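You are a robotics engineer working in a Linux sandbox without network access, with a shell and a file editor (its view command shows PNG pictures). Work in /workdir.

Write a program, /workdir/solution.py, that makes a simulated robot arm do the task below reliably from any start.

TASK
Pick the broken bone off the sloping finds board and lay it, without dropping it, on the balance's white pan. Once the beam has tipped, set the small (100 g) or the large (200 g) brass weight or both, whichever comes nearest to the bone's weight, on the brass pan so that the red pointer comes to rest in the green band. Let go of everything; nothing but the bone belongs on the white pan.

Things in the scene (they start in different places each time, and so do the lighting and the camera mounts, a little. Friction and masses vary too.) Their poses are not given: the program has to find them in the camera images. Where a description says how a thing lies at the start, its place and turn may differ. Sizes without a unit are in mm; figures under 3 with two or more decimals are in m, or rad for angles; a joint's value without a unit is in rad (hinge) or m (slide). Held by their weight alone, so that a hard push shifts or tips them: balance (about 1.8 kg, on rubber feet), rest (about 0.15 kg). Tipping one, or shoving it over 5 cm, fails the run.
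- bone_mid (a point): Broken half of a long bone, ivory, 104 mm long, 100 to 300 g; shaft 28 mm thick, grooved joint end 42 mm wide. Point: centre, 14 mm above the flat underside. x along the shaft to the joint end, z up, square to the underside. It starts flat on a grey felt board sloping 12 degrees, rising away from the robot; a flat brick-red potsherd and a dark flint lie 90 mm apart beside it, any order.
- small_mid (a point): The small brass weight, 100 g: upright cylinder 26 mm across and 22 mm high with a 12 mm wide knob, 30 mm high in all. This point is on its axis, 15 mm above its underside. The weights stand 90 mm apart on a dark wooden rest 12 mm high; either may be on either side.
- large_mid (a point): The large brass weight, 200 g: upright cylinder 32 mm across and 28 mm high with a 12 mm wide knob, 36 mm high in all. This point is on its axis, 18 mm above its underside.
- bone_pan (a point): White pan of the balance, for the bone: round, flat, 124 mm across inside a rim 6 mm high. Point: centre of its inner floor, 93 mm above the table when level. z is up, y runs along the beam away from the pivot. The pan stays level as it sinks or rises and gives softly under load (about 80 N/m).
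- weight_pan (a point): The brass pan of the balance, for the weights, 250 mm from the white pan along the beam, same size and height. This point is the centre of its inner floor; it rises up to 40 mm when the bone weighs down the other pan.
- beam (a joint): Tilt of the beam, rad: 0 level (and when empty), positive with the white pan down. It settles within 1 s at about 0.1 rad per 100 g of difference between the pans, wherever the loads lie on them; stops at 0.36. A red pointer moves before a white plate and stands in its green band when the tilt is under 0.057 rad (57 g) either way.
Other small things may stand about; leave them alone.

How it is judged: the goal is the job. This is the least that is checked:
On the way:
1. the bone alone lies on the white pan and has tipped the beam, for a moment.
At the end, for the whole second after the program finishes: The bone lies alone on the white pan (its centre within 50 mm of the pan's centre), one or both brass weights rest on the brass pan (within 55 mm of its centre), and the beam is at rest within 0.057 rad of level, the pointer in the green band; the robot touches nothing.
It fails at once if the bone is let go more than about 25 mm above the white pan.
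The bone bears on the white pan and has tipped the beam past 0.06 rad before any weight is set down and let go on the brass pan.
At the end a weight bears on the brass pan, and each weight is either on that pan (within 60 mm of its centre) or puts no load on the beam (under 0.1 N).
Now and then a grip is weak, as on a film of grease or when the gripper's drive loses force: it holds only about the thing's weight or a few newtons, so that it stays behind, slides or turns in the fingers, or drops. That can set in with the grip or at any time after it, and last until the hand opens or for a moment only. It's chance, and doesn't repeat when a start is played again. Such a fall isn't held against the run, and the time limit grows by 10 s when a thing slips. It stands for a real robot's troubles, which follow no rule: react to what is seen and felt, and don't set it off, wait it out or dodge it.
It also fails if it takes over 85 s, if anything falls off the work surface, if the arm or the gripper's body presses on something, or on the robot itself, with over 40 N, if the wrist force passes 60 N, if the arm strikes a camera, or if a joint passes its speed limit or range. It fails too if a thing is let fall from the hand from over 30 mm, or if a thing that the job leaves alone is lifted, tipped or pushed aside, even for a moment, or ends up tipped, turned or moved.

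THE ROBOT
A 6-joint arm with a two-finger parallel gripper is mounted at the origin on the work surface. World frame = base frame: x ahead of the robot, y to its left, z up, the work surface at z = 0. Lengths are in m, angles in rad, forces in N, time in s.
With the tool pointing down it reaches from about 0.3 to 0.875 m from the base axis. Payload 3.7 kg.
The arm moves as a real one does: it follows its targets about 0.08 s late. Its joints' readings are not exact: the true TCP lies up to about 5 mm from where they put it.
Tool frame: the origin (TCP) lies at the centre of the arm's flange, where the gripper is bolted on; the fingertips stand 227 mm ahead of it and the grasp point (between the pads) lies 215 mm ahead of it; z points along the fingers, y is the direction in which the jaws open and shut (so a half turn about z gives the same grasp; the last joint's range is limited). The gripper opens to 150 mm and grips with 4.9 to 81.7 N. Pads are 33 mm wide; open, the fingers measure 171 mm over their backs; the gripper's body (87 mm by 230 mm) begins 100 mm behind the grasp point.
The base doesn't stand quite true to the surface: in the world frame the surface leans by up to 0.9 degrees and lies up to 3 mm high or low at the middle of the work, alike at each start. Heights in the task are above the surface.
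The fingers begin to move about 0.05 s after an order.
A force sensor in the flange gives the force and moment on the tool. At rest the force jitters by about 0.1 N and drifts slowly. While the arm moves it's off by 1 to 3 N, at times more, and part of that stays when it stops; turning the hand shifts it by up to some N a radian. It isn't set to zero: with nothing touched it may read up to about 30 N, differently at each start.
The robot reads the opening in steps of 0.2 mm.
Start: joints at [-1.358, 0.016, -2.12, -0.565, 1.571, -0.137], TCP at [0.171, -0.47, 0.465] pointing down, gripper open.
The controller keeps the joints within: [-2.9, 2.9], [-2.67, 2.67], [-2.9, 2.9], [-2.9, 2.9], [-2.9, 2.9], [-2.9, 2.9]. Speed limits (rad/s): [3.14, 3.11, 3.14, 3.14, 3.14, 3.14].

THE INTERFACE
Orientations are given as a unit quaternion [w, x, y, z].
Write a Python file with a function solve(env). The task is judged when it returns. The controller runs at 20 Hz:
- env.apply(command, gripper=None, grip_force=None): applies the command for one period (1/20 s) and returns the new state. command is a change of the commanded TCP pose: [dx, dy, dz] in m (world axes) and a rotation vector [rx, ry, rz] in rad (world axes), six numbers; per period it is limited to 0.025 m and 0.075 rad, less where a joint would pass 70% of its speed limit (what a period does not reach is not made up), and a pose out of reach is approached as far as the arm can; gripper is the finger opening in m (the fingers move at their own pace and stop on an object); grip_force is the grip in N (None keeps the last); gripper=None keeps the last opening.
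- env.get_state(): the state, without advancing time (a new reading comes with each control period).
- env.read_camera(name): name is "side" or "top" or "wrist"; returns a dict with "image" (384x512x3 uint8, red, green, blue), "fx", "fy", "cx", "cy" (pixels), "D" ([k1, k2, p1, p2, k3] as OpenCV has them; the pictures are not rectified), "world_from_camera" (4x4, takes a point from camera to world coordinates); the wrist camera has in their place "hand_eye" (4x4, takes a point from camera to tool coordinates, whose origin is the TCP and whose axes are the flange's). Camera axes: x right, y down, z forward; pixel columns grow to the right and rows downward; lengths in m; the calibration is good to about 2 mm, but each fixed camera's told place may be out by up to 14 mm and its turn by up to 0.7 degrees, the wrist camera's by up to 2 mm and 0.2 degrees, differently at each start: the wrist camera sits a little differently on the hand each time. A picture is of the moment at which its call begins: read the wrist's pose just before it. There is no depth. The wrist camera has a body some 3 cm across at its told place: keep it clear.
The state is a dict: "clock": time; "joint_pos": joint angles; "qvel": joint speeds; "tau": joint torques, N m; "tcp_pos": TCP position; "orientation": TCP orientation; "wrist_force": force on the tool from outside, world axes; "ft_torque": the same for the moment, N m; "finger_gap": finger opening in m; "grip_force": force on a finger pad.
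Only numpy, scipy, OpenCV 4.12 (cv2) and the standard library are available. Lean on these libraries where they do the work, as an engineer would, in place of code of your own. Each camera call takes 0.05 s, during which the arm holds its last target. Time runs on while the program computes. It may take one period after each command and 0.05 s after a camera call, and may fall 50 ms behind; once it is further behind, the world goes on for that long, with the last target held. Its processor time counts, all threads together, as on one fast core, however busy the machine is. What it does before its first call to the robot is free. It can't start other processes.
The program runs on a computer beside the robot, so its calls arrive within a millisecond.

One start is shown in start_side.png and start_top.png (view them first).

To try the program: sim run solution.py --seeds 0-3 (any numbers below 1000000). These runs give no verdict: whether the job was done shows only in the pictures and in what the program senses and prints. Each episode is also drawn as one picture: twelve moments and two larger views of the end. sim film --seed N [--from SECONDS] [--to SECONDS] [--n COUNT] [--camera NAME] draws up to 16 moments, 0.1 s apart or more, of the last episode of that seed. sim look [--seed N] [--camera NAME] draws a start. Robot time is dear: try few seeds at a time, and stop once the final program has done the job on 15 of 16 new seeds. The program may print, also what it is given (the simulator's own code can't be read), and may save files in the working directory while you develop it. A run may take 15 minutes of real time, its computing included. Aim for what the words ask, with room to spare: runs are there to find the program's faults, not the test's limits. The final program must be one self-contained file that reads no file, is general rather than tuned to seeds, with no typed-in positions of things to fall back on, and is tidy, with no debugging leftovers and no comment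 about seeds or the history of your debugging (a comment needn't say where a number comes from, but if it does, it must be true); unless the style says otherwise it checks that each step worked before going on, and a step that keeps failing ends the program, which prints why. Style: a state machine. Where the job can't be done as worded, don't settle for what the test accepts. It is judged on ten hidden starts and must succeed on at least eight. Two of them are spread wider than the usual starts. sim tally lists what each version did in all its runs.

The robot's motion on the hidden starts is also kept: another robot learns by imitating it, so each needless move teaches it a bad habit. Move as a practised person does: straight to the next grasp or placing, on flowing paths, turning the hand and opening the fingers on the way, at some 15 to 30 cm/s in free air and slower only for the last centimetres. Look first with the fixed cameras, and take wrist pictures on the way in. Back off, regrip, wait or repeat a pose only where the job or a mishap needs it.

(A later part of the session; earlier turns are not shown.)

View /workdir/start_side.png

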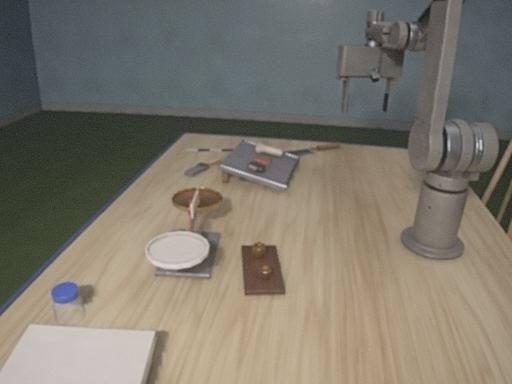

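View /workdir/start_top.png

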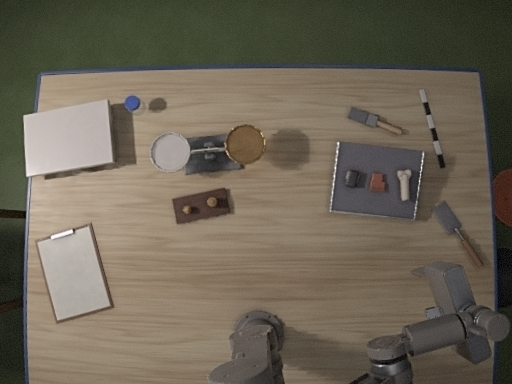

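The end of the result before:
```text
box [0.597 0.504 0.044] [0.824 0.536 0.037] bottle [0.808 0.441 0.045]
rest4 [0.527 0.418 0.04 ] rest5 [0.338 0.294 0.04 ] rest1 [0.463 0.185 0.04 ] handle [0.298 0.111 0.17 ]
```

```bash
cd /workdir; cat > z.py <<'E'
import pickle,glob,cv2,numpy as np
def L(i): return pickle.load(open('data/start_%02d.pkl'%i,'rb'))
rows=[]
for i in (1,7,9,13):
    im=cv2.GaussianBlur(L(i)['top']['image'].astype(np.float32),(0,0),.8)[80:270,110:440]+4
    l=np.log(im); w=l[...,0]-l[...,2]; g=l[...,1]; r=l[...,0]-l[...,1]; y=l[...,1]-l[...,2]
    print(np.median(w),np.median(g),np.median(r),np.median(y))
    f=lambda a,s:cv2.applyColorMap(np.clip(128+(a-np.median(a))*s,0,255).astype(np.uint8),cv2.COLORMAP_TURBO)
    rows.append(np.hstack([f(w,250),f(g,150),f(y,400),f(r,400)]))
cv2.imwrite('pics/z1.png',cv2.resize(np.vstack(rows),None,fx=1.4,fy=1.4))
E
python3 z.py
```

View /workdir/pics/z1.png

```text
0.28637433 4.9130297 0.10161853 0.18453717
0.30550742 4.8102818 0.15951824 0.14540792
0.29921007 4.8517175 0.119529724 0.17924285
0.28732538 4.7388315 0.14816022 0.13870192
```

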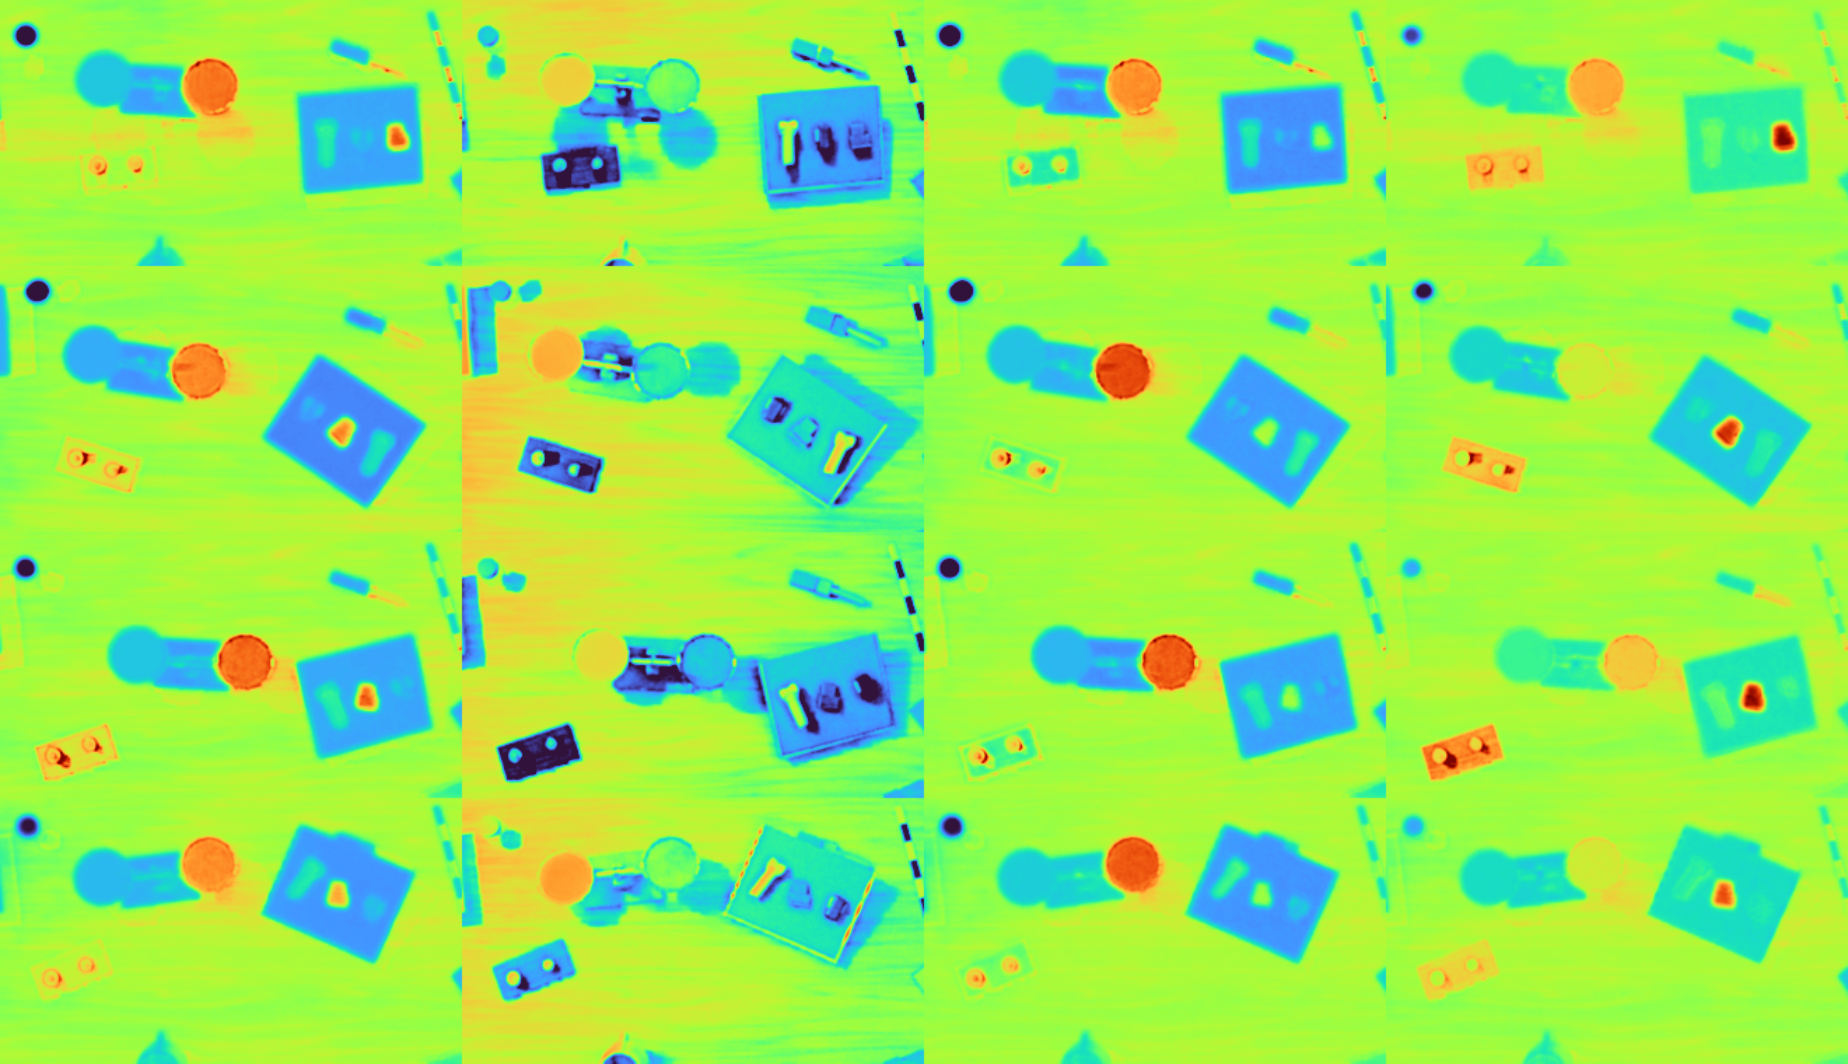

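```bash
cd /workdir; cat > vis.py <<'E'
import cv2
import numpy as np
from scipy import ndimage
cv2.setNumThreads(1)
UP=np.array([0,0,1.])
PAN_Z,PAN_RIM,PAN_R,ARM=0.093,0.006,0.066,0.125
SLOPE=np.radians(12)
class Trouble(Exception): pass
def unit(v): return v/np.linalg.norm(v)
def disc(r):
    n=2*int(round(r))+1
    return cv2.getStructuringElement(cv2.MORPH_ELLIPSE,(n,n))
class View:
    def __init__(self,shot,pose):
        self.image=shot['image']; self.D=np.asarray(shot['D'],float)
        self.K=np.array([[shot['fx'],0,shot['cx']],[0,shot['fy'],shot['cy']],[0,0,1]])
        self.R,self.eye=pose[:3,:3],pose[:3,3]
    def project(self,P):
        c=(np.asarray(P)-self.eye)@self.R
        n=c[...,:2]/c[...,2:]
        r2=(n*n).sum(-1,keepdims=True)
        return n*(1+self.D[0]*r2)*self.K[[0,1],[0,1]]+self.K[:2,2]
    def ray(self,uv):
        n=cv2.undistortPoints(np.array([[uv]],float),self.K,self.D)[0,0]
        return unit(self.R@np.r_[n,1])
    def at_height(self,p,z):
        return self.eye+(p-self.eye)*(z-self.eye[2])/(p[2]-self.eye[2])
class Plan:
    def __init__(self,view,centre,half,res):
        self.view,self.res=view,res
        n=np.round(np.broadcast_to(half,2)/res).astype(int)
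        self.origin=centre-np.r_[n*res,0]
        H=view.R.T@np.column_stack([[res,0,0],[0,res,0],self.origin-view.eye])
        mx,my=cv2.initUndistortRectifyMap(view.K,view.D,np.linalg.inv(H),np.eye(3),tuple(2*n+1),cv2.CV_32FC1)
        self.rgb=cv2.remap(view.image,mx,my,cv2.INTER_LINEAR,borderMode=cv2.BORDER_REPLICATE)
        r,g,b=cv2.split(cv2.log(cv2.GaussianBlur(self.rgb.astype(np.float32),(0,0),.8)+4))
        self.light,self.red,self.yellow=g,r-g,g-b
        self.warm=r-b
    def point(self,xy,z=None):
        p=self.origin+np.r_[np.asarray(xy)*self.res,0]
        return p if z is None else self.view.at_height(p,z)
def blobs(mask):
    return cv2.findContours(mask.astype(np.uint8),cv2.RETR_EXTERNAL,cv2.CHAIN_APPROX_NONE)[0]
def fill(c,shape):
    return cv2.drawContours(np.zeros(shape,np.uint8),[c],-1,1,-1)
def box(c,res):
    (x,y),(a,b),t=cv2.minAreaRect(c); t=np.radians(t+(90 if b>a else 0))
    return np.array([x,y]),max(a,b)*res,min(a,b)*res,np.array([np.cos(t),np.sin(t),0])
def mean_disc(a,r):
    k=disc(r).astype(np.float32); return cv2.filter2D(a,-1,k/k.sum())
def survey(top):
    P=Plan(top,np.array([.53,0,.05]),np.array([.33,.68]),.003); res=P.res
    rel=lambda a:a-np.median(a[::4,::4])
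    warm,light,red,yellow=map(rel,(P.warm,P.light,P.red,P.yellow))
    out={}
    # pans
    r=PAN_R*1.04/res
    def spot(a):
        return mean_disc(a,.9*r),mean_disc(a,1.35*r)
    a,b=spot(np.clip(yellow,0,.25)); brass=(a-b)*(a>.08)
    cold=np.clip(-warm/.15,0,1)*np.clip((light+.25)/.35,0,1)
    a,b=spot(cold); white=(a-b)*(a>.5)
    best=None
    def peaks(s,n):
        ys,xs=np.nonzero((s==cv2.dilate(s,np.ones((15,15))))&(s>0)); o=np.argsort(-s[ys,xs])[:n]
        return [(s[ys[i],xs[i]],P.point((xs[i],ys[i]),PAN_Z+PAN_RIM)) for i in o]
    pairs=[(s*t,w,b) for s,w in peaks(white,6) for t,b in peaks(brass,4) if abs(np.linalg.norm(w-b)-.25)<.02]
    s,out['white'],out['brass']=max(pairs,key=lambda p:p[0])
    # board
    cand=[]
    for c in blobs((warm<-.17)):
        if cv2.contourArea(c)*res**2<.04: continue
        m=cv2.morphologyEx(fill(c,warm.shape),cv2.MORPH_OPEN,disc(.025/res))
        for c in blobs(m):
            inner=cv2.erode(fill(c,warm.shape),disc(.008/res))>0
            if not inner.any(): continue
            felt=np.median(light[inner]); 
            for k in blobs(cv2.morphologyEx((inner&(light>felt+.28)&(red<.08)).astype(np.uint8),cv2.MORPH_OPEN,disc(1))):
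                xy,L,W,ax=box(k,res)
                cand.append((abs(L-.104)+abs(W-.04),xy,L,W,k,box(c,res)))
    e,xy,L,W,k,(bc,bl,bw,bax)=min(cand,key=lambda c:c[0])
    out['bone']=P.point(xy,.06); out['bsz']=np.array([L,W,bl,bw])
    pts=np.argwhere(fill(k,warm.shape))[:,::-1].astype(float); pts-=pts.mean(0)
    ax=np.linalg.svd(pts,full_matrices=False)[2][0]; u=pts@ax; v=pts@[-ax[1],ax[0]]
    out['axis']=np.r_[ax,0]*np.sign((u*v*v).mean())
    up=np.cross(UP,bax); out['uphill']=up*np.sign(up@P.point(bc))
    # rest
    cand=[]
    m=cv2.morphologyEx(((red-yellow>.05)&(light<-.3)).astype(np.uint8),cv2.MORPH_CLOSE,disc(2))
    for c in blobs(m):
        xy,L,W,ax=box(c,res)
        if not(.13<L<.26 and .05<W<.14): continue
        inner=cv2.erode(fill(cv2.convexHull(c),warm.shape),disc(1))>0
        wood=np.median(light[inner])
        ks=sorted(blobs(cv2.morphologyEx((inner&(light>wood+.3)).astype(np.uint8),cv2.MORPH_OPEN,disc(2))),key=cv2.contourArea)[-2:]
        if len(ks)<2: continue
        ws=[P.point(k[:,0].mean(0),.035) for k in ks]
        cand.append((abs(np.linalg.norm(ws[0]-ws[1])-.09),ws,[cv2.contourArea(k) for k in ks],L,W))
    e,ws,ar,L,W=min(cand,key=lambda c:c[0])
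    out['small'],out['large']=ws; out['wa']=np.r_[ar,e,L,W]
    return out
E
cat > t1.py <<'E'
import pickle,time
from vis import *
np.set_printoptions(precision=3,suppress=True,linewidth=200)
ims=[]
for i in range(16):
    d=pickle.load(open('data/start_%02d.pkl'%i,'rb')); v=View(d['top'],d['top']['world_from_camera'])
    t=time.time(); o=survey(v); t=time.time()-t
    print(i,round(t,3),np.linalg.norm(o['white']-o['brass']).round(3),o['white'],o['bone'],o['bsz'],o['wa'],np.degrees([np.arctan2(*o[k][1::-1]) for k in('axis','uphill')]).round())
    im=cv2.resize(v.image[:,:,::-1],None,fx=1,fy=1).copy(); P=lambda p:tuple(v.project(p).round().astype(int))
    for k,c in dict(white=(255,0,0),brass=(0,0,255),small=(0,255,0),large=(0,0,255),bone=(255,0,0)).items(): cv2.circle(im,P(o[k]),2,c,-1)
    cv2.line(im,P(o['bone']),P(o['bone']+.08*o['axis']),(0,0,255));cv2.line(im,P(o['bone']),P(o['bone']+.12*o['uphill']),(0,255,0))
    ims.append(im[90:270,100:450])
cv2.imwrite('pics/z1.png',np.vstack([np.hstack(ims[k:k+4]) for k in range(0,16,4)]))
E
python3 t1.py
```

View /workdir/pics/z1.png

```text
0 0.064 0.244 [0.616 0.325 0.099] [ 0.506 -0.308  0.06 ] [0.101 0.045 0.311 0.235] [47.    90.     0.002  0.183  0.086] [10.  8.]
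1 0.054 0.251 [0.658 0.254 0.099] [ 0.509 -0.273  0.06 ] [0.103 0.043 0.3   0.237] [31.5   41.5    0.001  0.188  0.094] [-5.  4.]
2 0.053 0.245 [0.679 0.203 0.099] [ 0.499 -0.298  0.06 ] [0.104 0.044 0.31  0.242] [48.5   74.5    0.     0.187  0.086] [-19.  -3.]
3 0.051 0.246 [0.665 0.254 0.099] [ 0.544 -0.458  0.06 ] [0.101 0.045 0.314 0.239] [27.    44.     0.     0.187  0.088] [-7. 10.]
4 0.052 0.243 [0.661 0.112 0.099] [ 0.57  -0.277  0.06 ] [0.102 0.04  0.304 0.243] [25.5   72.     0.     0.182  0.086] [-40. -27.]
5 0.053 0.251 [0.662 0.263 0.099] [ 0.514 -0.207  0.06 ] [0.101 0.042 0.303 0.242] [28.5   68.     0.001  0.183  0.091] [-24.  -7.]
Traceback (most recent call last):
  File "/workdir/t1.py", line 7, in <module>
    t=time.time(); o=survey(v); t=time.time()-t
                     ~~~~~~^^^
  File "/workdir/vis.py", line 99, in survey
    e,ws,ar,L,W=min(cand,key=lambda c:c[0])
                ~~~^^^^^^^^^^^^^^^^^^^^^^^^
ValueError: min() iterable argument is empty
```

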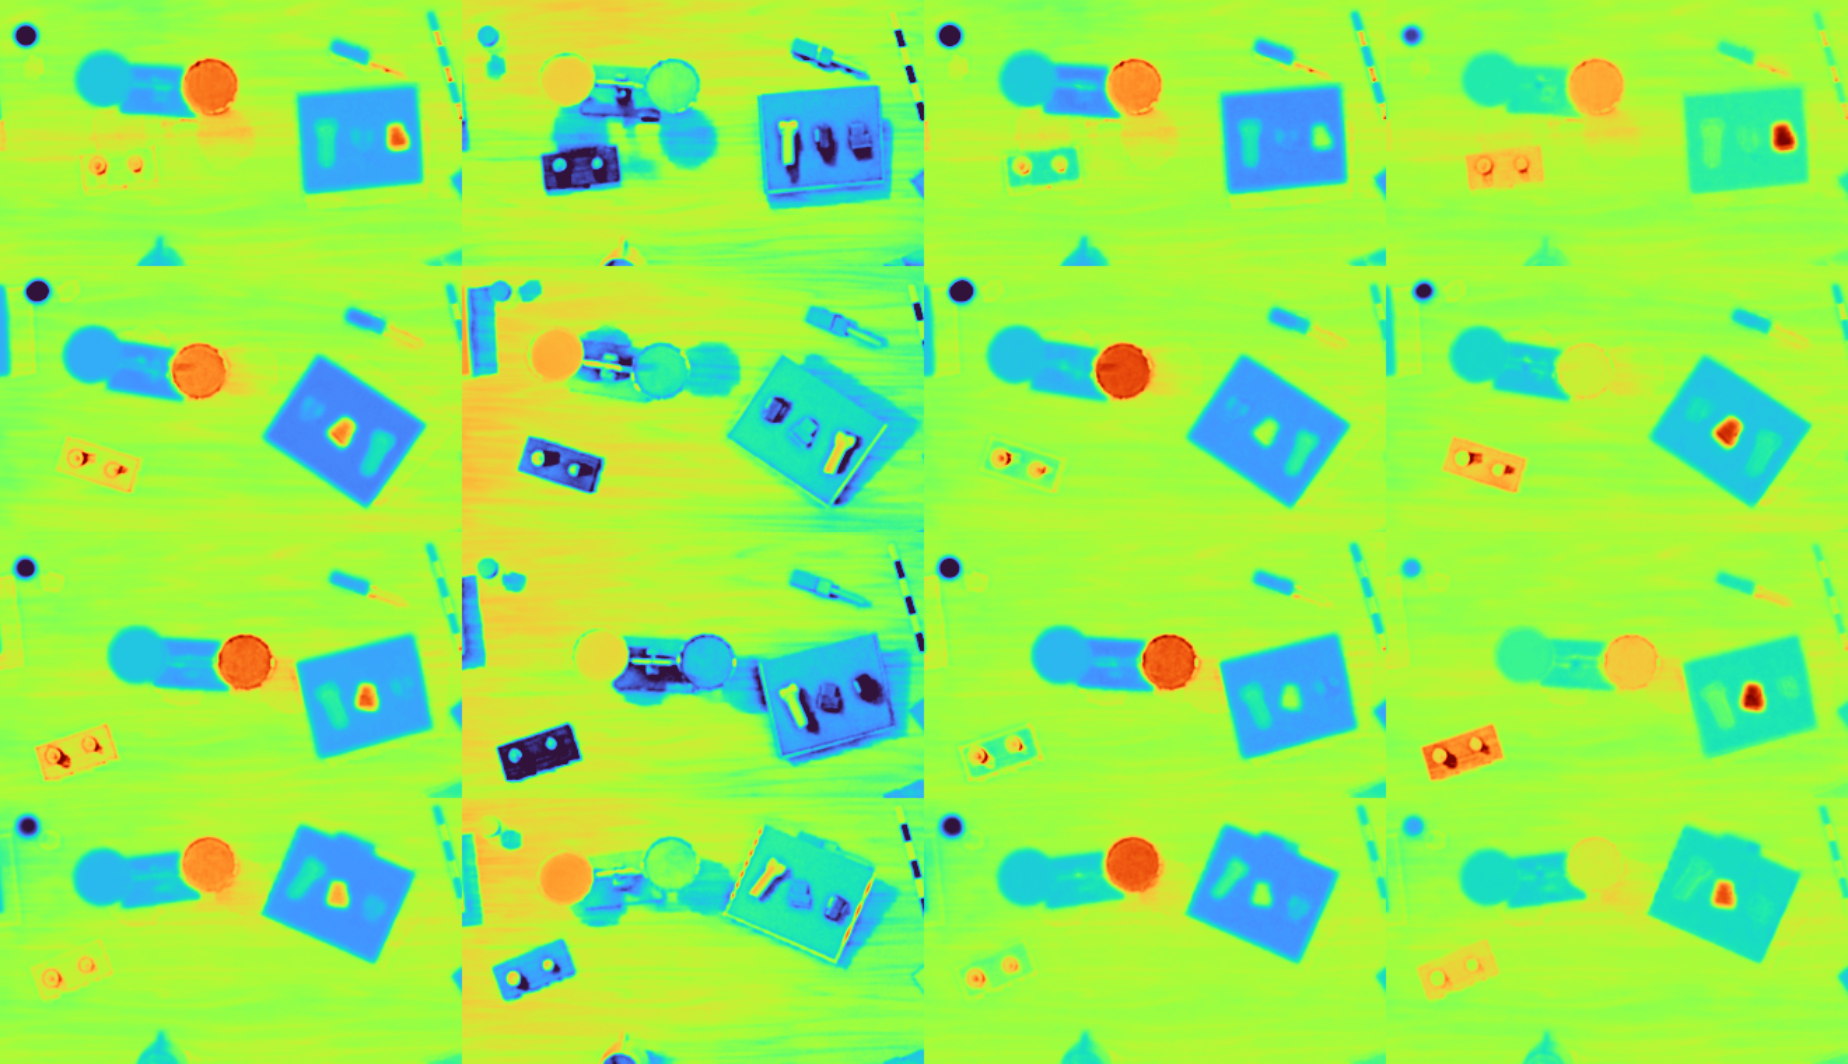

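```bash
cd /workdir; cat > explore.py <<'E'
import sys; 
exec(open('/workdir/vis.py').read())
import pickle
from scipy.spatial.transform import Rotation as Rot
def rot(q): return Rot.from_quat(np.r_[q[1:],q[0]])
def hand(x,n=UP):
    x=unit(x-n*(x@n)); return Rot.from_matrix(np.column_stack([x,np.cross(-n,x),-n]))
def solve(env):
    S=[env.get_state()]; log=[]; shots=[]
    def snap(name,tag):
        s=env.get_state(); c=env.read_camera(name); shots.append((name,tag,s,c)); return c
    top=snap('top','start'); snap('side','start')
    o=survey(View(top,top['world_from_camera']))
    C=dict(p=S[0]['tcp_pos'].copy(),R=rot(S[0]['orientation']))
    def step(g,R,**k):
        p=g-R.apply([0,0,.215])
        s=env.apply(np.r_[p-C['p'],(R*C['R'].inv()).as_rotvec()],**k); C['p']=p; C['R']=R
        log.append((p,R.as_quat(),s))
    def move(g1,R1,tag,every=6,v=.17,**k):
        R0=C['R']; g0=C['p']+R0.apply([0,0,.215]); rv=(R1*R0.inv()).as_rotvec()
        n=int(max(np.linalg.norm(g1-g0)/v,np.linalg.norm(rv)/.6,.6)*20)
        for i in range(1,n+1):
            u=i/n; u=u*u*(3-2*u)
            step(g0+(g1-g0)*u,Rot.from_rotvec(rv*u)*R0,**k)
            if i%every==0 and i>n*.4: snap('wrist',tag)
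        for i in range(8): step(g1,R1)
        snap('wrist',tag+'_still')
    n=UP*np.cos(SLOPE)-o['uphill']*np.sin(SLOPE)
    move(o['bone']+n*.12,hand(o['axis'],n),'bone',gripper=.07)
    move(o['bone']+n*.05,hand(o['axis'],n),'bone2')
    X=np.array([1.,0,0])
    move(o['bone']+n*.15,hand(o['axis'],n),'up',every=99)
    move(o['brass']+UP*.11,hand(X),'brass')
    move(o['white']+UP*.11,hand(X),'white')
    m=(o['small']+o['large'])/2
    move(m+UP*.13,hand(m),'rest')
    move(o['large']+UP*.05,hand(m),'large')
    import os
    pickle.dump((o,log,shots),open('/workdir/data/ex_%d.pkl'%(int(top['world_from_camera'][0,3]*1e4)),'wb'))
E
sim run explore.py --seeds 1; sim run explore.py --seeds 5; ls data/ex*
```

```text
seed 1: ran (13.9 s)
  peaks (forces smoothed over 0.04 s; joint_speed as a share of its limit): {'wrist_N': 2.13, 'joint_speed': 0.28}
seed 1 drawn, picture: /workdir/pics/film_17_1.png
1 run
seed 5: ran (14.85 s)
  peaks (forces smoothed over 0.04 s; joint_speed as a share of its limit): {'wrist_N': 2.15, 'joint_speed': 0.3}
seed 5 drawn, picture: /workdir/pics/film_18_5.png
1 run
data/ex_3605.pkl
data/ex_3746.pkl
```

```bash
cd /workdir; cat > show.py <<'E'
import pickle,sys,cv2,numpy as np
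o,log,shots=pickle.load(open(sys.argv[1],'rb'))
ims=[]
for name,tag,s,c in shots:
    if name!='wrist' or tag.startswith('up'): continue
    im=c['image'][:320,:,::-1].copy(); cv2.putText(im,'%s %.2f'%(tag,s['clock']),(5,315),0,.6,(0,255,255),1); ims.append(im)
print(len(ims)); ims=ims[:20]
while len(ims)%4: ims.append(ims[0]*0)
cv2.imwrite('pics/z1.png',np.vstack([np.hstack(ims[k:k+4]) for k in range(0,len(ims),4)]))
np.set_printoptions(precision=2,suppress=True,linewidth=200)
for i,(p,q,s) in enumerate(log[:110]):
    print('%.2f'%s['clock'],(s['tcp_pos']-p)*1e3,'v %.3f'%(np.linalg.norm(s['tcp_pos']-log[i-1][2]['tcp_pos'])/(s['clock']-log[i-1][2]['clock'])),s['wrist_force'],round(s['finger_gap'],4))
E
python3 show.py data/ex_3605.pkl
```

View /workdir/pics/z1.png

```text
24
0.15 [-0.42 -0.3   0.2 ] v -0.066 [ 0.49 -4.47 -1.81] 0.1499
0.20 [-1.56 -1.23  0.57] v 0.002 [ 0.12 -4.6  -2.16] 0.1462
0.25 [-2.89 -2.45  1.3 ] v 0.016 [-0.17 -4.61 -2.23] 0.1391
0.30 [-4.1  -3.54  1.94] v 0.037 [-0.02 -4.08 -1.34] 0.1308
0.35 [-5.16 -4.36  2.22] v 0.061 [ 0.3  -4.19 -1.28] 0.1221
0.40 [-6.09 -5.01  2.29] v 0.083 [ 0.28 -4.39 -0.95] 0.1135
0.45 [-6.92 -5.58  2.33] v 0.101 [-0.07 -4.07 -1.14] 0.1046
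0.50 [-7.67 -6.12  2.43] v 0.117 [ 0.05 -3.8  -1.07] 0.0958
0.55 [-8.37 -6.64  2.59] v 0.132 [ 0.53 -3.68 -1.19] 0.0869
0.60 [-9.02 -7.12  2.78] v 0.145 [ 0.62 -4.03 -2.04] 0.0781
0.65 [-9.64 -7.58  2.98] v 0.157 [ 0.61 -3.55 -2.27] 0.0727
0.70 [-10.21  -7.99   3.16] v 0.169 [ 0.38 -4.42 -2.87] 0.071
0.75 [-10.76  -8.36   3.33] v 0.179 [ 0.65 -3.25 -3.33] 0.0703
0.80 [-11.31  -8.62   3.66] v 0.188 [ 0.34 -4.46 -1.81] 0.0701
0.85 [-11.83  -8.75   4.25] v 0.196 [ 0.21 -4.27 -1.47] 0.0701
0.90 [-12.29  -8.88   4.76] v 0.203 [ 0.82 -3.1  -1.14] 0.0701
0.95 [-12.67  -9.02   5.06] v 0.210 [ 0.76 -3.11 -1.49] 0.0701
1.00 [-12.99  -9.13   5.22] v 0.216 [ 0.63 -3.96 -0.41] 0.0699
1.10 [-8.57 -5.48  3.09] v 0.174 [ 0.35 -3.12 -2.54] 0.0699
1.15 [-12.19  -8.4    4.59] v 0.131 [-0.97 -4.24 -2.52] 0.0699
1.20 [-13.73  -9.77   5.72] v 0.185 [ 0.44 -3.6  -1.13] 0.0699
1.25 [-14.15 -10.01   5.9 ] v 0.220 [ 1.13 -3.29 -0.9 ] 0.0699
1.30 [-14.18  -9.83   5.66] v 0.232 [ 0.62 -2.74  0.14] 0.0699
1.35 [-14.08  -9.57   5.43] v 0.233 [ 0.95 -2.88 -1.28] 0.0699
1.45 [-8.97 -5.67  2.92] v 0.181 [ 1.7  -1.83 -2.69] 0.0699
1.50 [-12.41  -8.19   4.39] v 0.133 [-0.07 -3.42 -1.51] 0.0699
1.55 [-13.66  -9.19   5.55] v 0.182 [ 0.88 -2.17 -0.81] 0.0699
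1.60 [-13.72  -9.2    5.71] v 0.211 [ 0.7  -1.44 -2.08] 0.0699
1.65 [-13.37  -8.83   5.37] v 0.218 [ 0.7  -1.14 -1.69] 0.0699
1.70 [-12.91  -8.37   4.98] v 0.215 [ 0.78 -2.62 -1.63] 0.0699
1.80 [-8.12 -4.63  1.99] v 0.163 [ 0.36 -1.13 -1.63] 0.0699
1.85 [-10.98  -6.41   3.01] v 0.114 [ 0.43 -1.94 -0.18] 0.0699
1.90 [-11.75  -7.03   3.98] v 0.152 [ 1.64 -2.19 -0.31] 0.0699
1.95 [-11.37  -6.86   4.11] v 0.172 [ 2.13 -1.1  -1.45] 0.0699
2.00 [-10.62  -6.37   3.73] v 0.172 [ 1.52 -1.39 -1.22] 0.0699
2.05 [-9.78 -5.78  3.26] v 0.163 [ 1.47 -1.29 -1.39] 0.0699
2.15 [-5.48 -3.15  1.31] v 0.118 [ 0.98 -0.57 -2.15] 0.0699
2.20 [-7.01 -4.11  1.98] v 0.076 [ 1.13 -1.58 -2.17] 0.0699
2.25 [-7.02 -4.18  2.51] v 0.096 [ 2.04 -0.55 -1.26] 0.0699
2.30 [-6.09 -3.72  2.43] v 0.103 [ 1.7  -0.64 -1.05] 0.0699
2.35 [-4.86 -3.02  1.93] v 0.096 [ 1.94 -0.68 -1.33] 0.0699
2.40 [-3.59 -2.25  1.32] v 0.081 [ 1.74 -0.92 -0.87] 0.0699
2.50 [-1.16 -0.72  0.23] v 0.046 [ 0.96 -0.74 -1.67] 0.0699
2.55 [-0.9  -0.53  0.23] v 0.017 [ 0.8  -0.88 -1.54] 0.0699
2.60 [-0.38 -0.22  0.27] v 0.012 [ 0.96 -0.75 -1.72] 0.0699
2.65 [-0.16 -0.11  0.32] v 0.005 [ 0.93 -0.66 -1.29] 0.0699
2.70 [-0.14 -0.11  0.36] v 0.001 [ 0.72 -0.77 -1.42] 0.0699
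2.75 [-0.14 -0.11  0.36] v 0.000 [ 0.97 -0.93 -1.58] 0.0699
2.80 [-0.14 -0.11  0.37] v 0.000 [ 0.77 -0.84 -1.57] 0.0699
2.85 [-0.14 -0.11  0.37] v 0.000 [ 0.96 -0.8  -1.41] 0.0699
2.90 [-0.14 -0.11  0.37] v 0.000 [ 0.7  -0.81 -1.74] 0.0699
2.95 [-0.14 -0.11  0.37] v 0.000 [ 0.8  -0.79 -1.73] 0.0699
3.05 [-0.4  -0.13  1.71] v 0.000 [ 0.52 -0.92 -1.6 ] 0.0699
3.10 [-0.9  -0.25  5.25] v 0.007 [-0.03 -0.64 -1.07] 0.0699
3.15 [-1.37 -0.44  9.53] v 0.031 [ 1.13 -0.53  0.12] 0.0699
3.20 [-1.81 -0.52 12.78] v 0.079 [ 1.66 -1.05 -0.04] 0.0699
3.25 [-2.18 -0.53 14.57] v 0.127 [ 1.96 -0.52 -1.14] 0.0699
3.30 [-2.42 -0.5  15.22] v 0.160 [ 0.57 -1.14 -0.75] 0.0699
3.40 [-1.62 -0.35  7.97] v 0.159 [ 0.81 -1.31 -1.93] 0.0699
3.45 [-2.17 -0.39 11.34] v 0.096 [ 0.82 -0.59  0.19] 0.0699
3.50 [-2.07 -0.47 12.68] v 0.119 [ 1.5  -0.66 -1.14] 0.0699
3.55 [-1.67 -0.48 10.92] v 0.151 [ 1.77 -0.37 -1.58] 0.0699
3.60 [-1.13 -0.41  7.28] v 0.150 [ 1.7  -1.29 -2.72] 0.0699
3.65 [-0.46 -0.3   2.76] v 0.119 [ 1.13 -1.04 -2.81] 0.0699
3.75 [ 0.23 -0.17 -1.66] v 0.045 [ 1.69 -0.51 -2.63] 0.0699
3.80 [ 0.24 -0.16 -1.13] v 0.011 [ 1.22 -0.22 -2.05] 0.0699
3.85 [ 0.21 -0.14 -0.44] v 0.014 [ 1.22 -0.25 -1.89] 0.0699
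3.90 [ 0.17 -0.12  0.15] v 0.012 [ 0.68 -0.52 -1.15] 0.0699
3.95 [ 0.15 -0.1   0.54] v 0.008 [ 1.13 -0.71 -1.27] 0.0699
4.00 [ 0.13 -0.09  0.72] v 0.004 [ 1.   -0.49 -1.26] 0.0699
4.05 [ 0.12 -0.08  0.77] v 0.001 [ 0.79 -0.53 -1.34] 0.0699
4.10 [ 0.09 -0.06  0.73] v 0.001 [ 0.79 -0.49 -1.7 ] 0.0699
4.20 [ 0.42  0.03 -1.17] v 0.001 [ 0.88 -0.77 -2.12] 0.0699
4.25 [ 1.39  0.22 -5.67] v 0.017 [ 1.19 -1.26 -2.32] 0.0699
4.30 [  2.44   0.6  -11.46] v 0.047 [ 1.63 -0.57 -2.92] 0.0699
4.35 [  3.15   0.95 -16.36] v 0.108 [ 1.12 -0.58 -3.15] 0.0699
4.40 [  3.63   1.15 -19.44] v 0.172 [ 1.35 -0.88 -1.99] 0.0699
4.45 [  3.96   1.2  -20.68] v 0.222 [ 1.2  -1.46 -1.97] 0.0699
4.50 [  4.08   1.19 -20.41] v 0.253 [ 1.77 -0.82 -0.92] 0.0699
4.55 [  3.94   1.18 -18.9 ] v 0.264 [ 2.55 -0.33 -0.68] 0.0699
4.60 [  3.54   1.18 -16.29] v 0.259 [ 1.79 -1.52 -0.11] 0.0699
4.65 [  2.88   1.18 -12.65] v 0.238 [ 1.78 -1.72 -0.49] 0.0699
4.70 [ 2.    1.18 -7.97] v 0.204 [ 1.37 -1.72 -1.07] 0.0699
4.75 [ 0.89  1.16 -2.26] v 0.156 [ 1.48 -0.67  0.68] 0.0699
4.80 [0.02 1.13 2.33] v 0.093 [ 1.57 -0.6   0.68] 0.0699
4.85 [-0.25  1.03  3.46] v 0.023 [ 1.85 -1.03  0.35] 0.0699
4.90 [-0.23  0.89  2.5 ] v 0.019 [ 1.26 -1.1  -0.45] 0.0699
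4.95 [-0.08  0.67  1.35] v 0.024 [ 1.35 -1.7  -1.36] 0.0699
5.00 [0.06 0.47 0.42] v 0.019 [ 1.   -1.78 -1.11] 0.0699
5.05 [ 0.13  0.31 -0.15] v 0.012 [ 1.21 -1.15 -1.01] 0.0699
5.10 [ 0.14  0.21 -0.4 ] v 0.005 [ 1.41 -0.8  -1.25] 0.0699
5.15 [ 0.12  0.15 -0.48] v 0.002 [ 1.45 -0.97 -0.53] 0.0699
5.25 [-0.34 -0.48 -0.53] v 0.001 [ 1.33 -0.81 -0.8 ] 0.0699
5.30 [-1.55 -2.09 -0.66] v 0.002 [ 1.14 -1.51 -0.53] 0.0699
5.35 [-3.04 -3.99 -0.89] v 0.020 [ 0.84 -1.97 -0.8 ] 0.0699
5.40 [-4.36 -5.75 -1.01] v 0.048 [ 0.75 -2.27 -0.84] 0.0699
5.45 [-5.42 -7.25 -0.98] v 0.079 [ 0.58 -2.28 -1.3 ] 0.0699
5.50 [-6.3  -8.5  -0.85] v 0.106 [ 0.67 -2.23 -1.4 ] 0.0699
5.55 [-7.09 -9.56 -0.66] v 0.131 [ 1.48 -1.74 -1.2 ] 0.0699
5.60 [ -7.83 -10.48  -0.41] v 0.152 [-0.09 -0.67 -1.76] 0.0699
5.65 [ -8.53 -11.36  -0.24] v 0.170 [ 1.27 -1.3  -2.41] 0.0699
5.70 [ -9.21 -12.22  -0.19] v 0.185 [ 0.53 -2.09 -1.62] 0.0699
5.75 [ -9.86 -13.04  -0.19] v 0.200 [ 1.44 -0.6  -1.59] 0.0699
5.80 [-10.45 -13.79  -0.21] v 0.214 [ 1.31 -1.66 -1.85] 0.0699
5.85 [-10.98 -14.46  -0.22] v 0.227 [ 0.77 -1.78 -1.62] 0.0699
5.90 [-11.44 -15.04  -0.21] v 0.239 [ 0.27 -0.64 -1.54] 0.0699
5.95 [-11.82 -15.52  -0.2 ] v 0.249 [ 0.08 -1.06 -2.08] 0.0699
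6.00 [-12.14 -15.91  -0.18] v 0.258 [ 0.16 -2.38 -1.03] 0.0699
6.05 [-12.38 -16.21  -0.15] v 0.265 [ 1.88 -1.93 -0.65] 0.0699
6.10 [-12.56 -16.41  -0.12] v 0.270 [ 0.73 -0.69 -1.9 ] 0.0699
```

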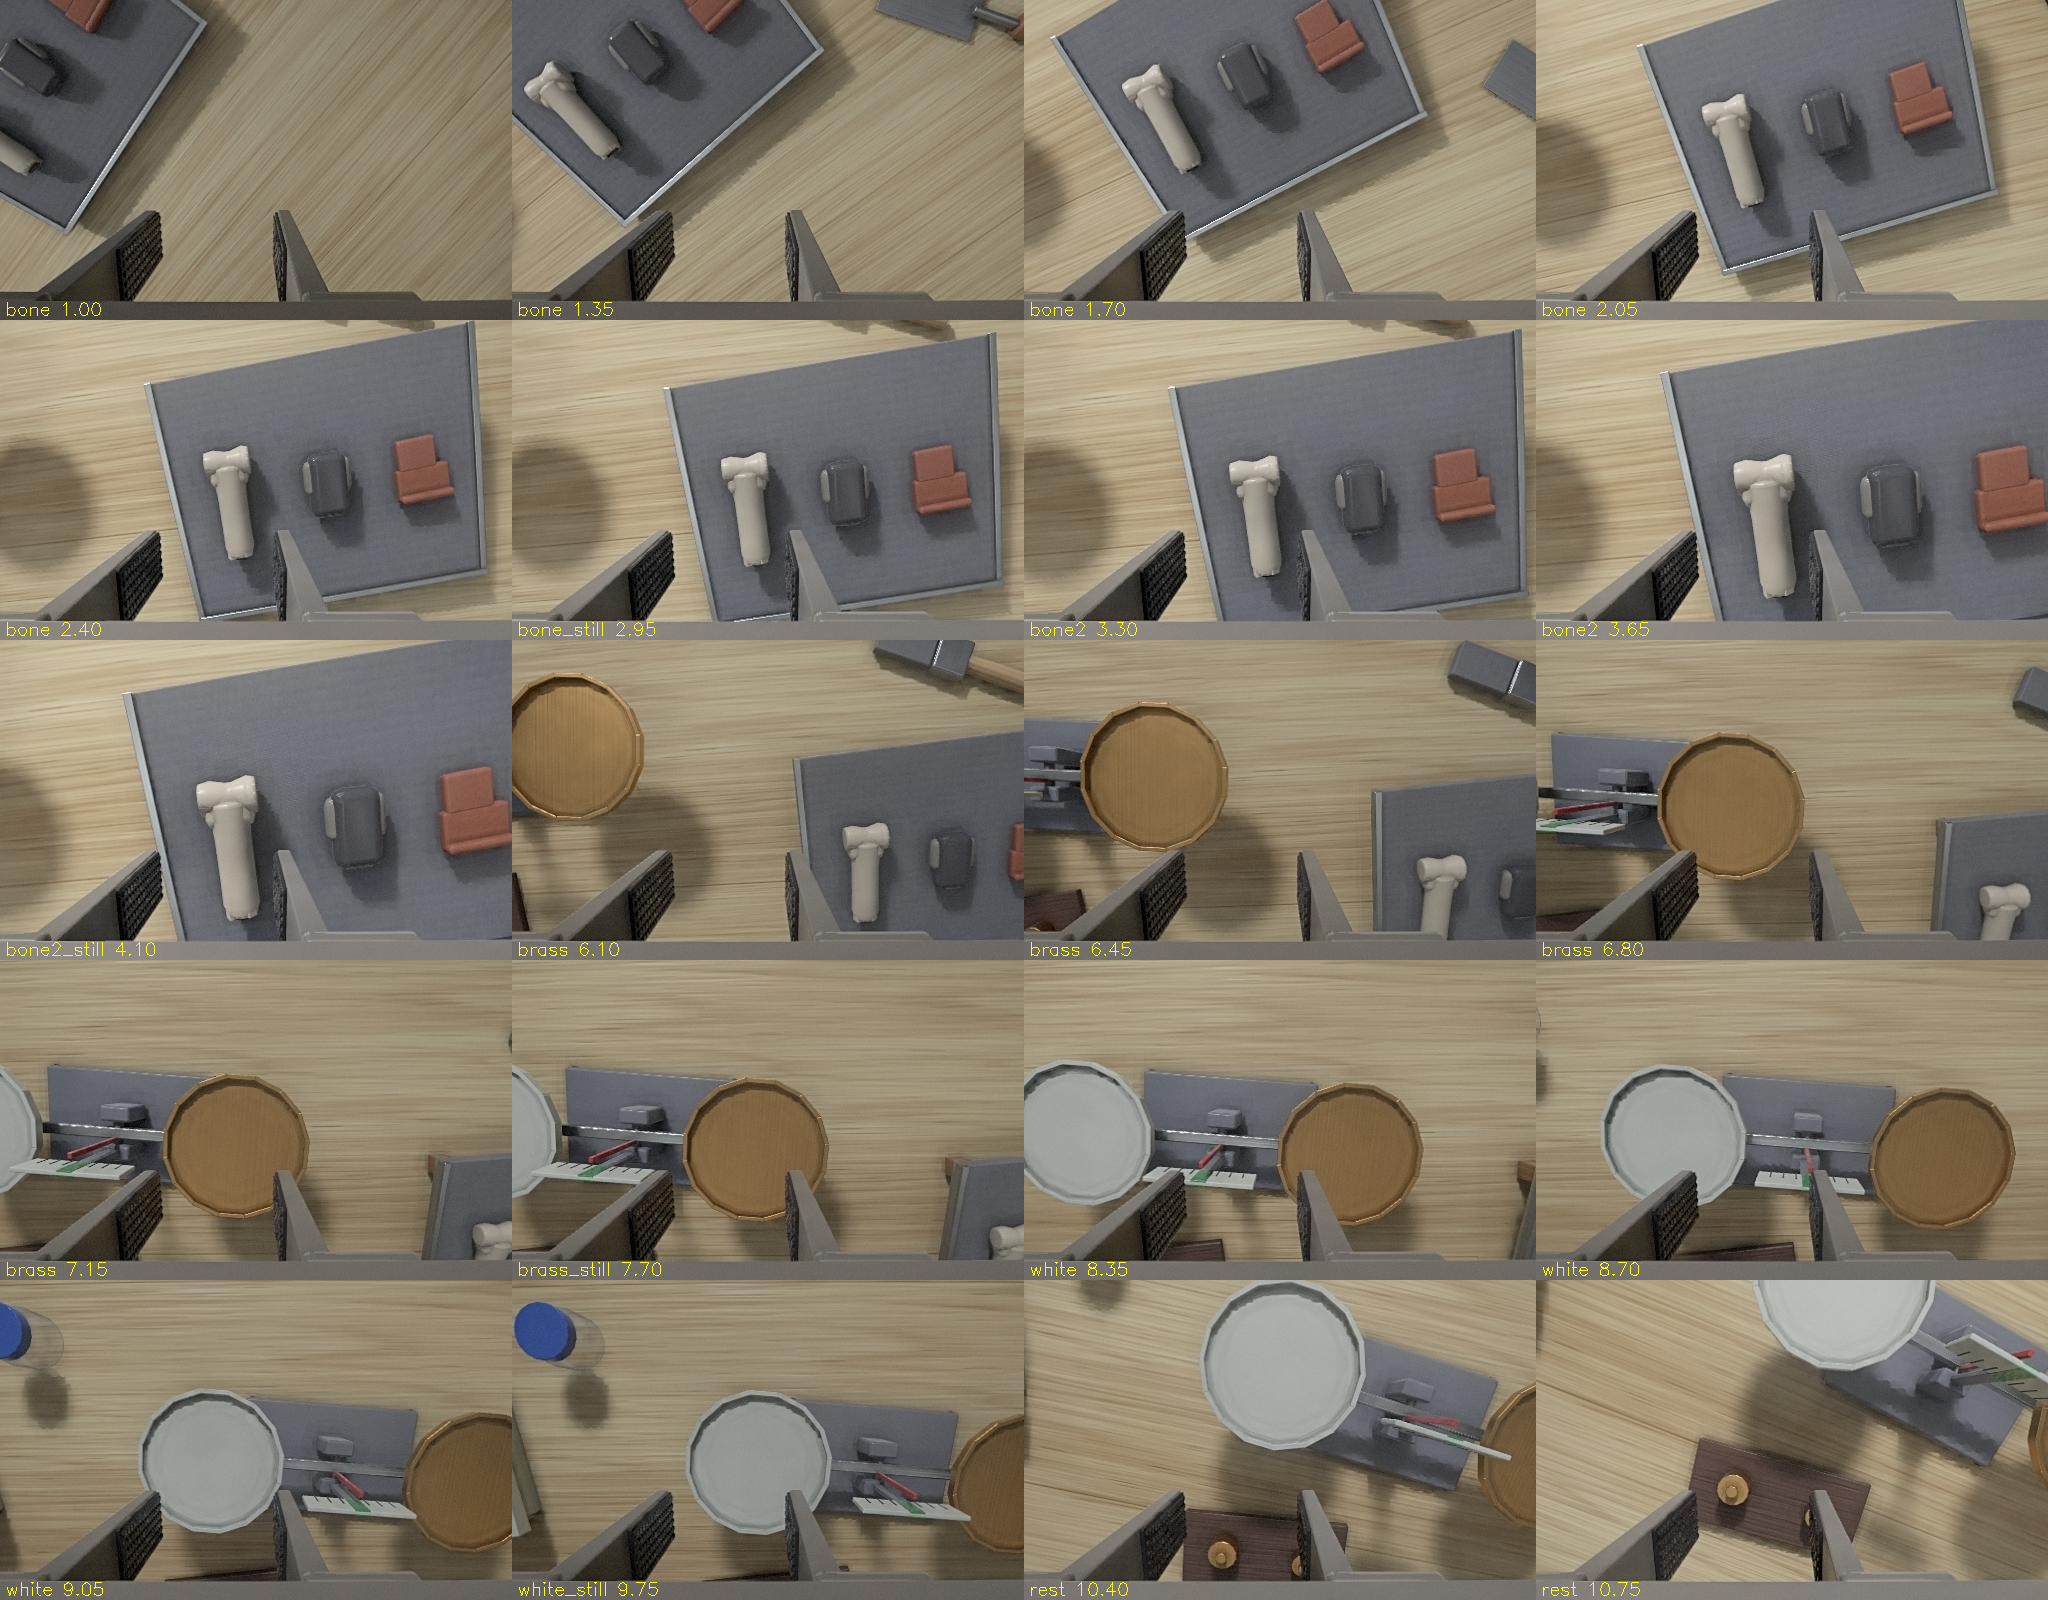

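```bash
cd /workdir; cat > lib.py <<'E'
from vis import *
import pickle
from scipy.spatial.transform import Rotation as Rot
np.set_printoptions(precision=4,suppress=True,linewidth=200)
def rot(q): return Rot.from_quat(np.r_[q[1:],q[0]])
def mk(sh):
    name,tag,s,c=sh
    if name!='wrist': return View(c,c['world_from_camera'])
    T=np.eye(4);T[:3,:3]=rot(s['orientation']).as_matrix();T[:3,3]=s['tcp_pos']
    return View(c,T@c['hand_eye'])
def tri(*vs):
    A=0;B=0
    for v,uv in vs:
        d=v.ray(uv);M=np.eye(3)-np.outer(d,d);A=A+M;B=B+M@v.eye
    return np.linalg.solve(A,B)
E
cat > z.py <<'E'
from lib import *
o,log,shots=pickle.load(open('data/ex_3605.pkl','rb'))
S={round(s[2]['clock'],2):mk(s) for s in shots}
print('plate',tri((S[7.7],(533-512,1172-960)),(S[8.35],(1144-1024,1178-960)),(S[9.05],(304,1505-1280))), tri((S[7.7],(645-512,1182-960)),(S[8.35],(1255-1024,1187-960)),(S[8.7],(1864-1536,1192-960)),(S[9.05],(415,1518-1280))))
print(o)
o2,log2,shots2=pickle.load(open('data/ex_3746.pkl','rb'))
a=[]
for sh in (shots,shots2):
    r=[]
    for t in ('bone2_still','rest_still','large_still'):
        im=[s for s in sh if s[1]==t][0][3]['image'][110:300,130:370,::-1]
        r.append(cv2.resize(im,None,fx=2.7,fy=2.7,interpolation=cv2.INTER_CUBIC))
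    a.append(np.hstack(r))
cv2.imwrite('pics/z1.png',np.vstack(a))
for l in log[::6]: print(round(l[2]['clock'],2),l[2]['wrist_force'],l[2]['joint_pos'].round(2))
E
python3 z.py
```

View /workdir/pics/z1.png

```text
plate [0.647  0.1612 0.1521] [0.6389 0.0751 0.1532]
{'white': array([0.6583, 0.2539, 0.099 ]), 'brass': array([0.6439, 0.0035, 0.099 ]), 'bone': array([ 0.5095, -0.2734,  0.06  ]), 'bsz': array([0.103 , 0.0427, 0.3   , 0.2365]), 'axis': array([ 0.9967, -0.0811, -0.    ]), 'uphill': array([ 0.9981,  0.0624, -0.    ]), 'small': array([0.4693, 0.1886, 0.035 ]), 'large': array([0.4697, 0.2798, 0.035 ]), 'wa': array([31.5   , 41.5   ,  0.0012,  0.1881,  0.0936])}
0.15 [ 0.4936 -4.4734 -1.8089] [-1.36  0.02 -2.12 -0.56  1.57 -0.14]
0.45 [-0.0735 -4.0713 -1.1423] [-1.33  0.01 -2.14 -0.59  1.58 -0.16]
0.75 [ 0.6511 -3.2473 -3.3272] [-1.25  0.   -2.2  -0.66  1.6  -0.22]
1.1 [ 0.347  -3.1221 -2.5405] [-1.12  0.02 -2.26 -0.77  1.63 -0.31]
1.45 [ 1.7018 -1.8259 -2.6863] [-0.98  0.07 -2.3  -0.89  1.66 -0.4 ]
1.8 [ 0.3624 -1.1345 -1.6263] [-0.86  0.15 -2.31 -1.    1.69 -0.49]
2.15 [ 0.9827 -0.5676 -2.1548] [-0.76  0.23 -2.29 -1.08  1.71 -0.57]
2.5 [ 0.9627 -0.7428 -1.6743] [-0.71  0.27 -2.27 -1.12  1.72 -0.61]
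2.8 [ 0.7732 -0.8444 -1.5654] [-0.71  0.28 -2.27 -1.12  1.72 -0.61]
3.15 [ 1.1315 -0.5264  0.1171] [-0.71  0.28 -2.27 -1.14  1.72 -0.61]
3.5 [ 1.5004 -0.6568 -1.1386] [-0.7   0.42 -2.29 -1.29  1.72 -0.6 ]
3.85 [ 1.2177 -0.2481 -1.8863] [-0.69  0.49 -2.3  -1.37  1.71 -0.59]
4.2 [ 0.8849 -0.7654 -2.1246] [-0.69  0.49 -2.3  -1.37  1.71 -0.59]
4.5 [ 1.7668 -0.823  -0.9241] [-0.7   0.36 -2.29 -1.22  1.71 -0.61]
4.8 [ 1.5669 -0.5989  0.6799] [-0.72  0.19 -2.24 -1.02  1.72 -0.62]
5.1 [ 1.4127 -0.7963 -1.2481] [-0.72  0.19 -2.24 -1.01  1.72 -0.62]
5.45 [ 0.5786 -2.2757 -1.2967] [-0.7   0.19 -2.24 -1.01  1.71 -0.61]
5.75 [ 1.4395 -0.5974 -1.5854] [-0.61  0.2  -2.21 -0.98  1.68 -0.53]
6.05 [ 1.8834 -1.9285 -0.652 ] [-0.47  0.22 -2.15 -0.92  1.64 -0.41]
6.4 [ 1.2371  0.0007 -0.8776] [-0.32  0.26 -2.05 -0.82  1.6  -0.28]
6.75 [ 1.9763 -0.9771 -1.4202] [-0.2   0.32 -1.92 -0.71  1.58 -0.18]
7.1 [ 1.2263 -0.4482 -1.427 ] [-0.12  0.37 -1.81 -0.63  1.57 -0.12]
7.45 [ 1.3778 -1.2365 -1.5269] [-0.1   0.39 -1.78 -0.6   1.57 -0.1 ]
7.8 [ 1.2648 -1.3913 -1.0324] [-0.1   0.39 -1.78 -0.6   1.57 -0.1 ]
8.1 [ 1.2686 -1.6796 -1.3355] [-0.06  0.39 -1.78 -0.6   1.57 -0.06]
8.45 [ 2.2865 -0.8147 -2.2065] [ 0.05  0.42 -1.74 -0.59  1.57  0.04]
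8.8 [ 1.7552 -1.0283 -1.6255] [ 0.16  0.46 -1.67 -0.56  1.57  0.16]
9.15 [ 2.1897 -0.8845 -0.881 ] [ 0.25  0.5  -1.6  -0.53  1.57  0.24]
9.45 [ 1.6458 -0.96   -1.8704] [ 0.27  0.52 -1.57 -0.52  1.57  0.27]
9.75 [ 1.8559 -1.2562 -1.675 ] [ 0.27  0.52 -1.57 -0.52  1.57  0.27]
10.1 [ 3.3636 -0.5346 -1.6206] [ 0.27  0.48 -1.65 -0.56  1.57  0.23]
10.4 [ 2.3673 -0.3181 -2.0646] [ 0.29  0.38 -1.88 -0.69  1.57  0.08]
10.75 [ 0.634   0.4106 -2.7135] [ 0.32  0.27 -2.11 -0.81  1.57 -0.07]
11.1 [ 0.7963  0.6509 -2.0969] [ 0.33  0.23 -2.21 -0.87  1.57 -0.13]
11.4 [ 1.3555  0.167  -1.8882] [ 0.33  0.23 -2.2  -0.87  1.57 -0.13]
11.75 [ 1.0338  0.2142 -1.0993] [ 0.36  0.3  -2.22 -0.95  1.57 -0.1 ]
12.1 [ 1.7444  1.4478 -3.8864] [ 0.41  0.46 -2.22 -1.11  1.57 -0.06]
12.45 [ 0.8046  0.1085 -1.2   ] [ 0.41  0.47 -2.22 -1.13  1.57 -0.05]
```

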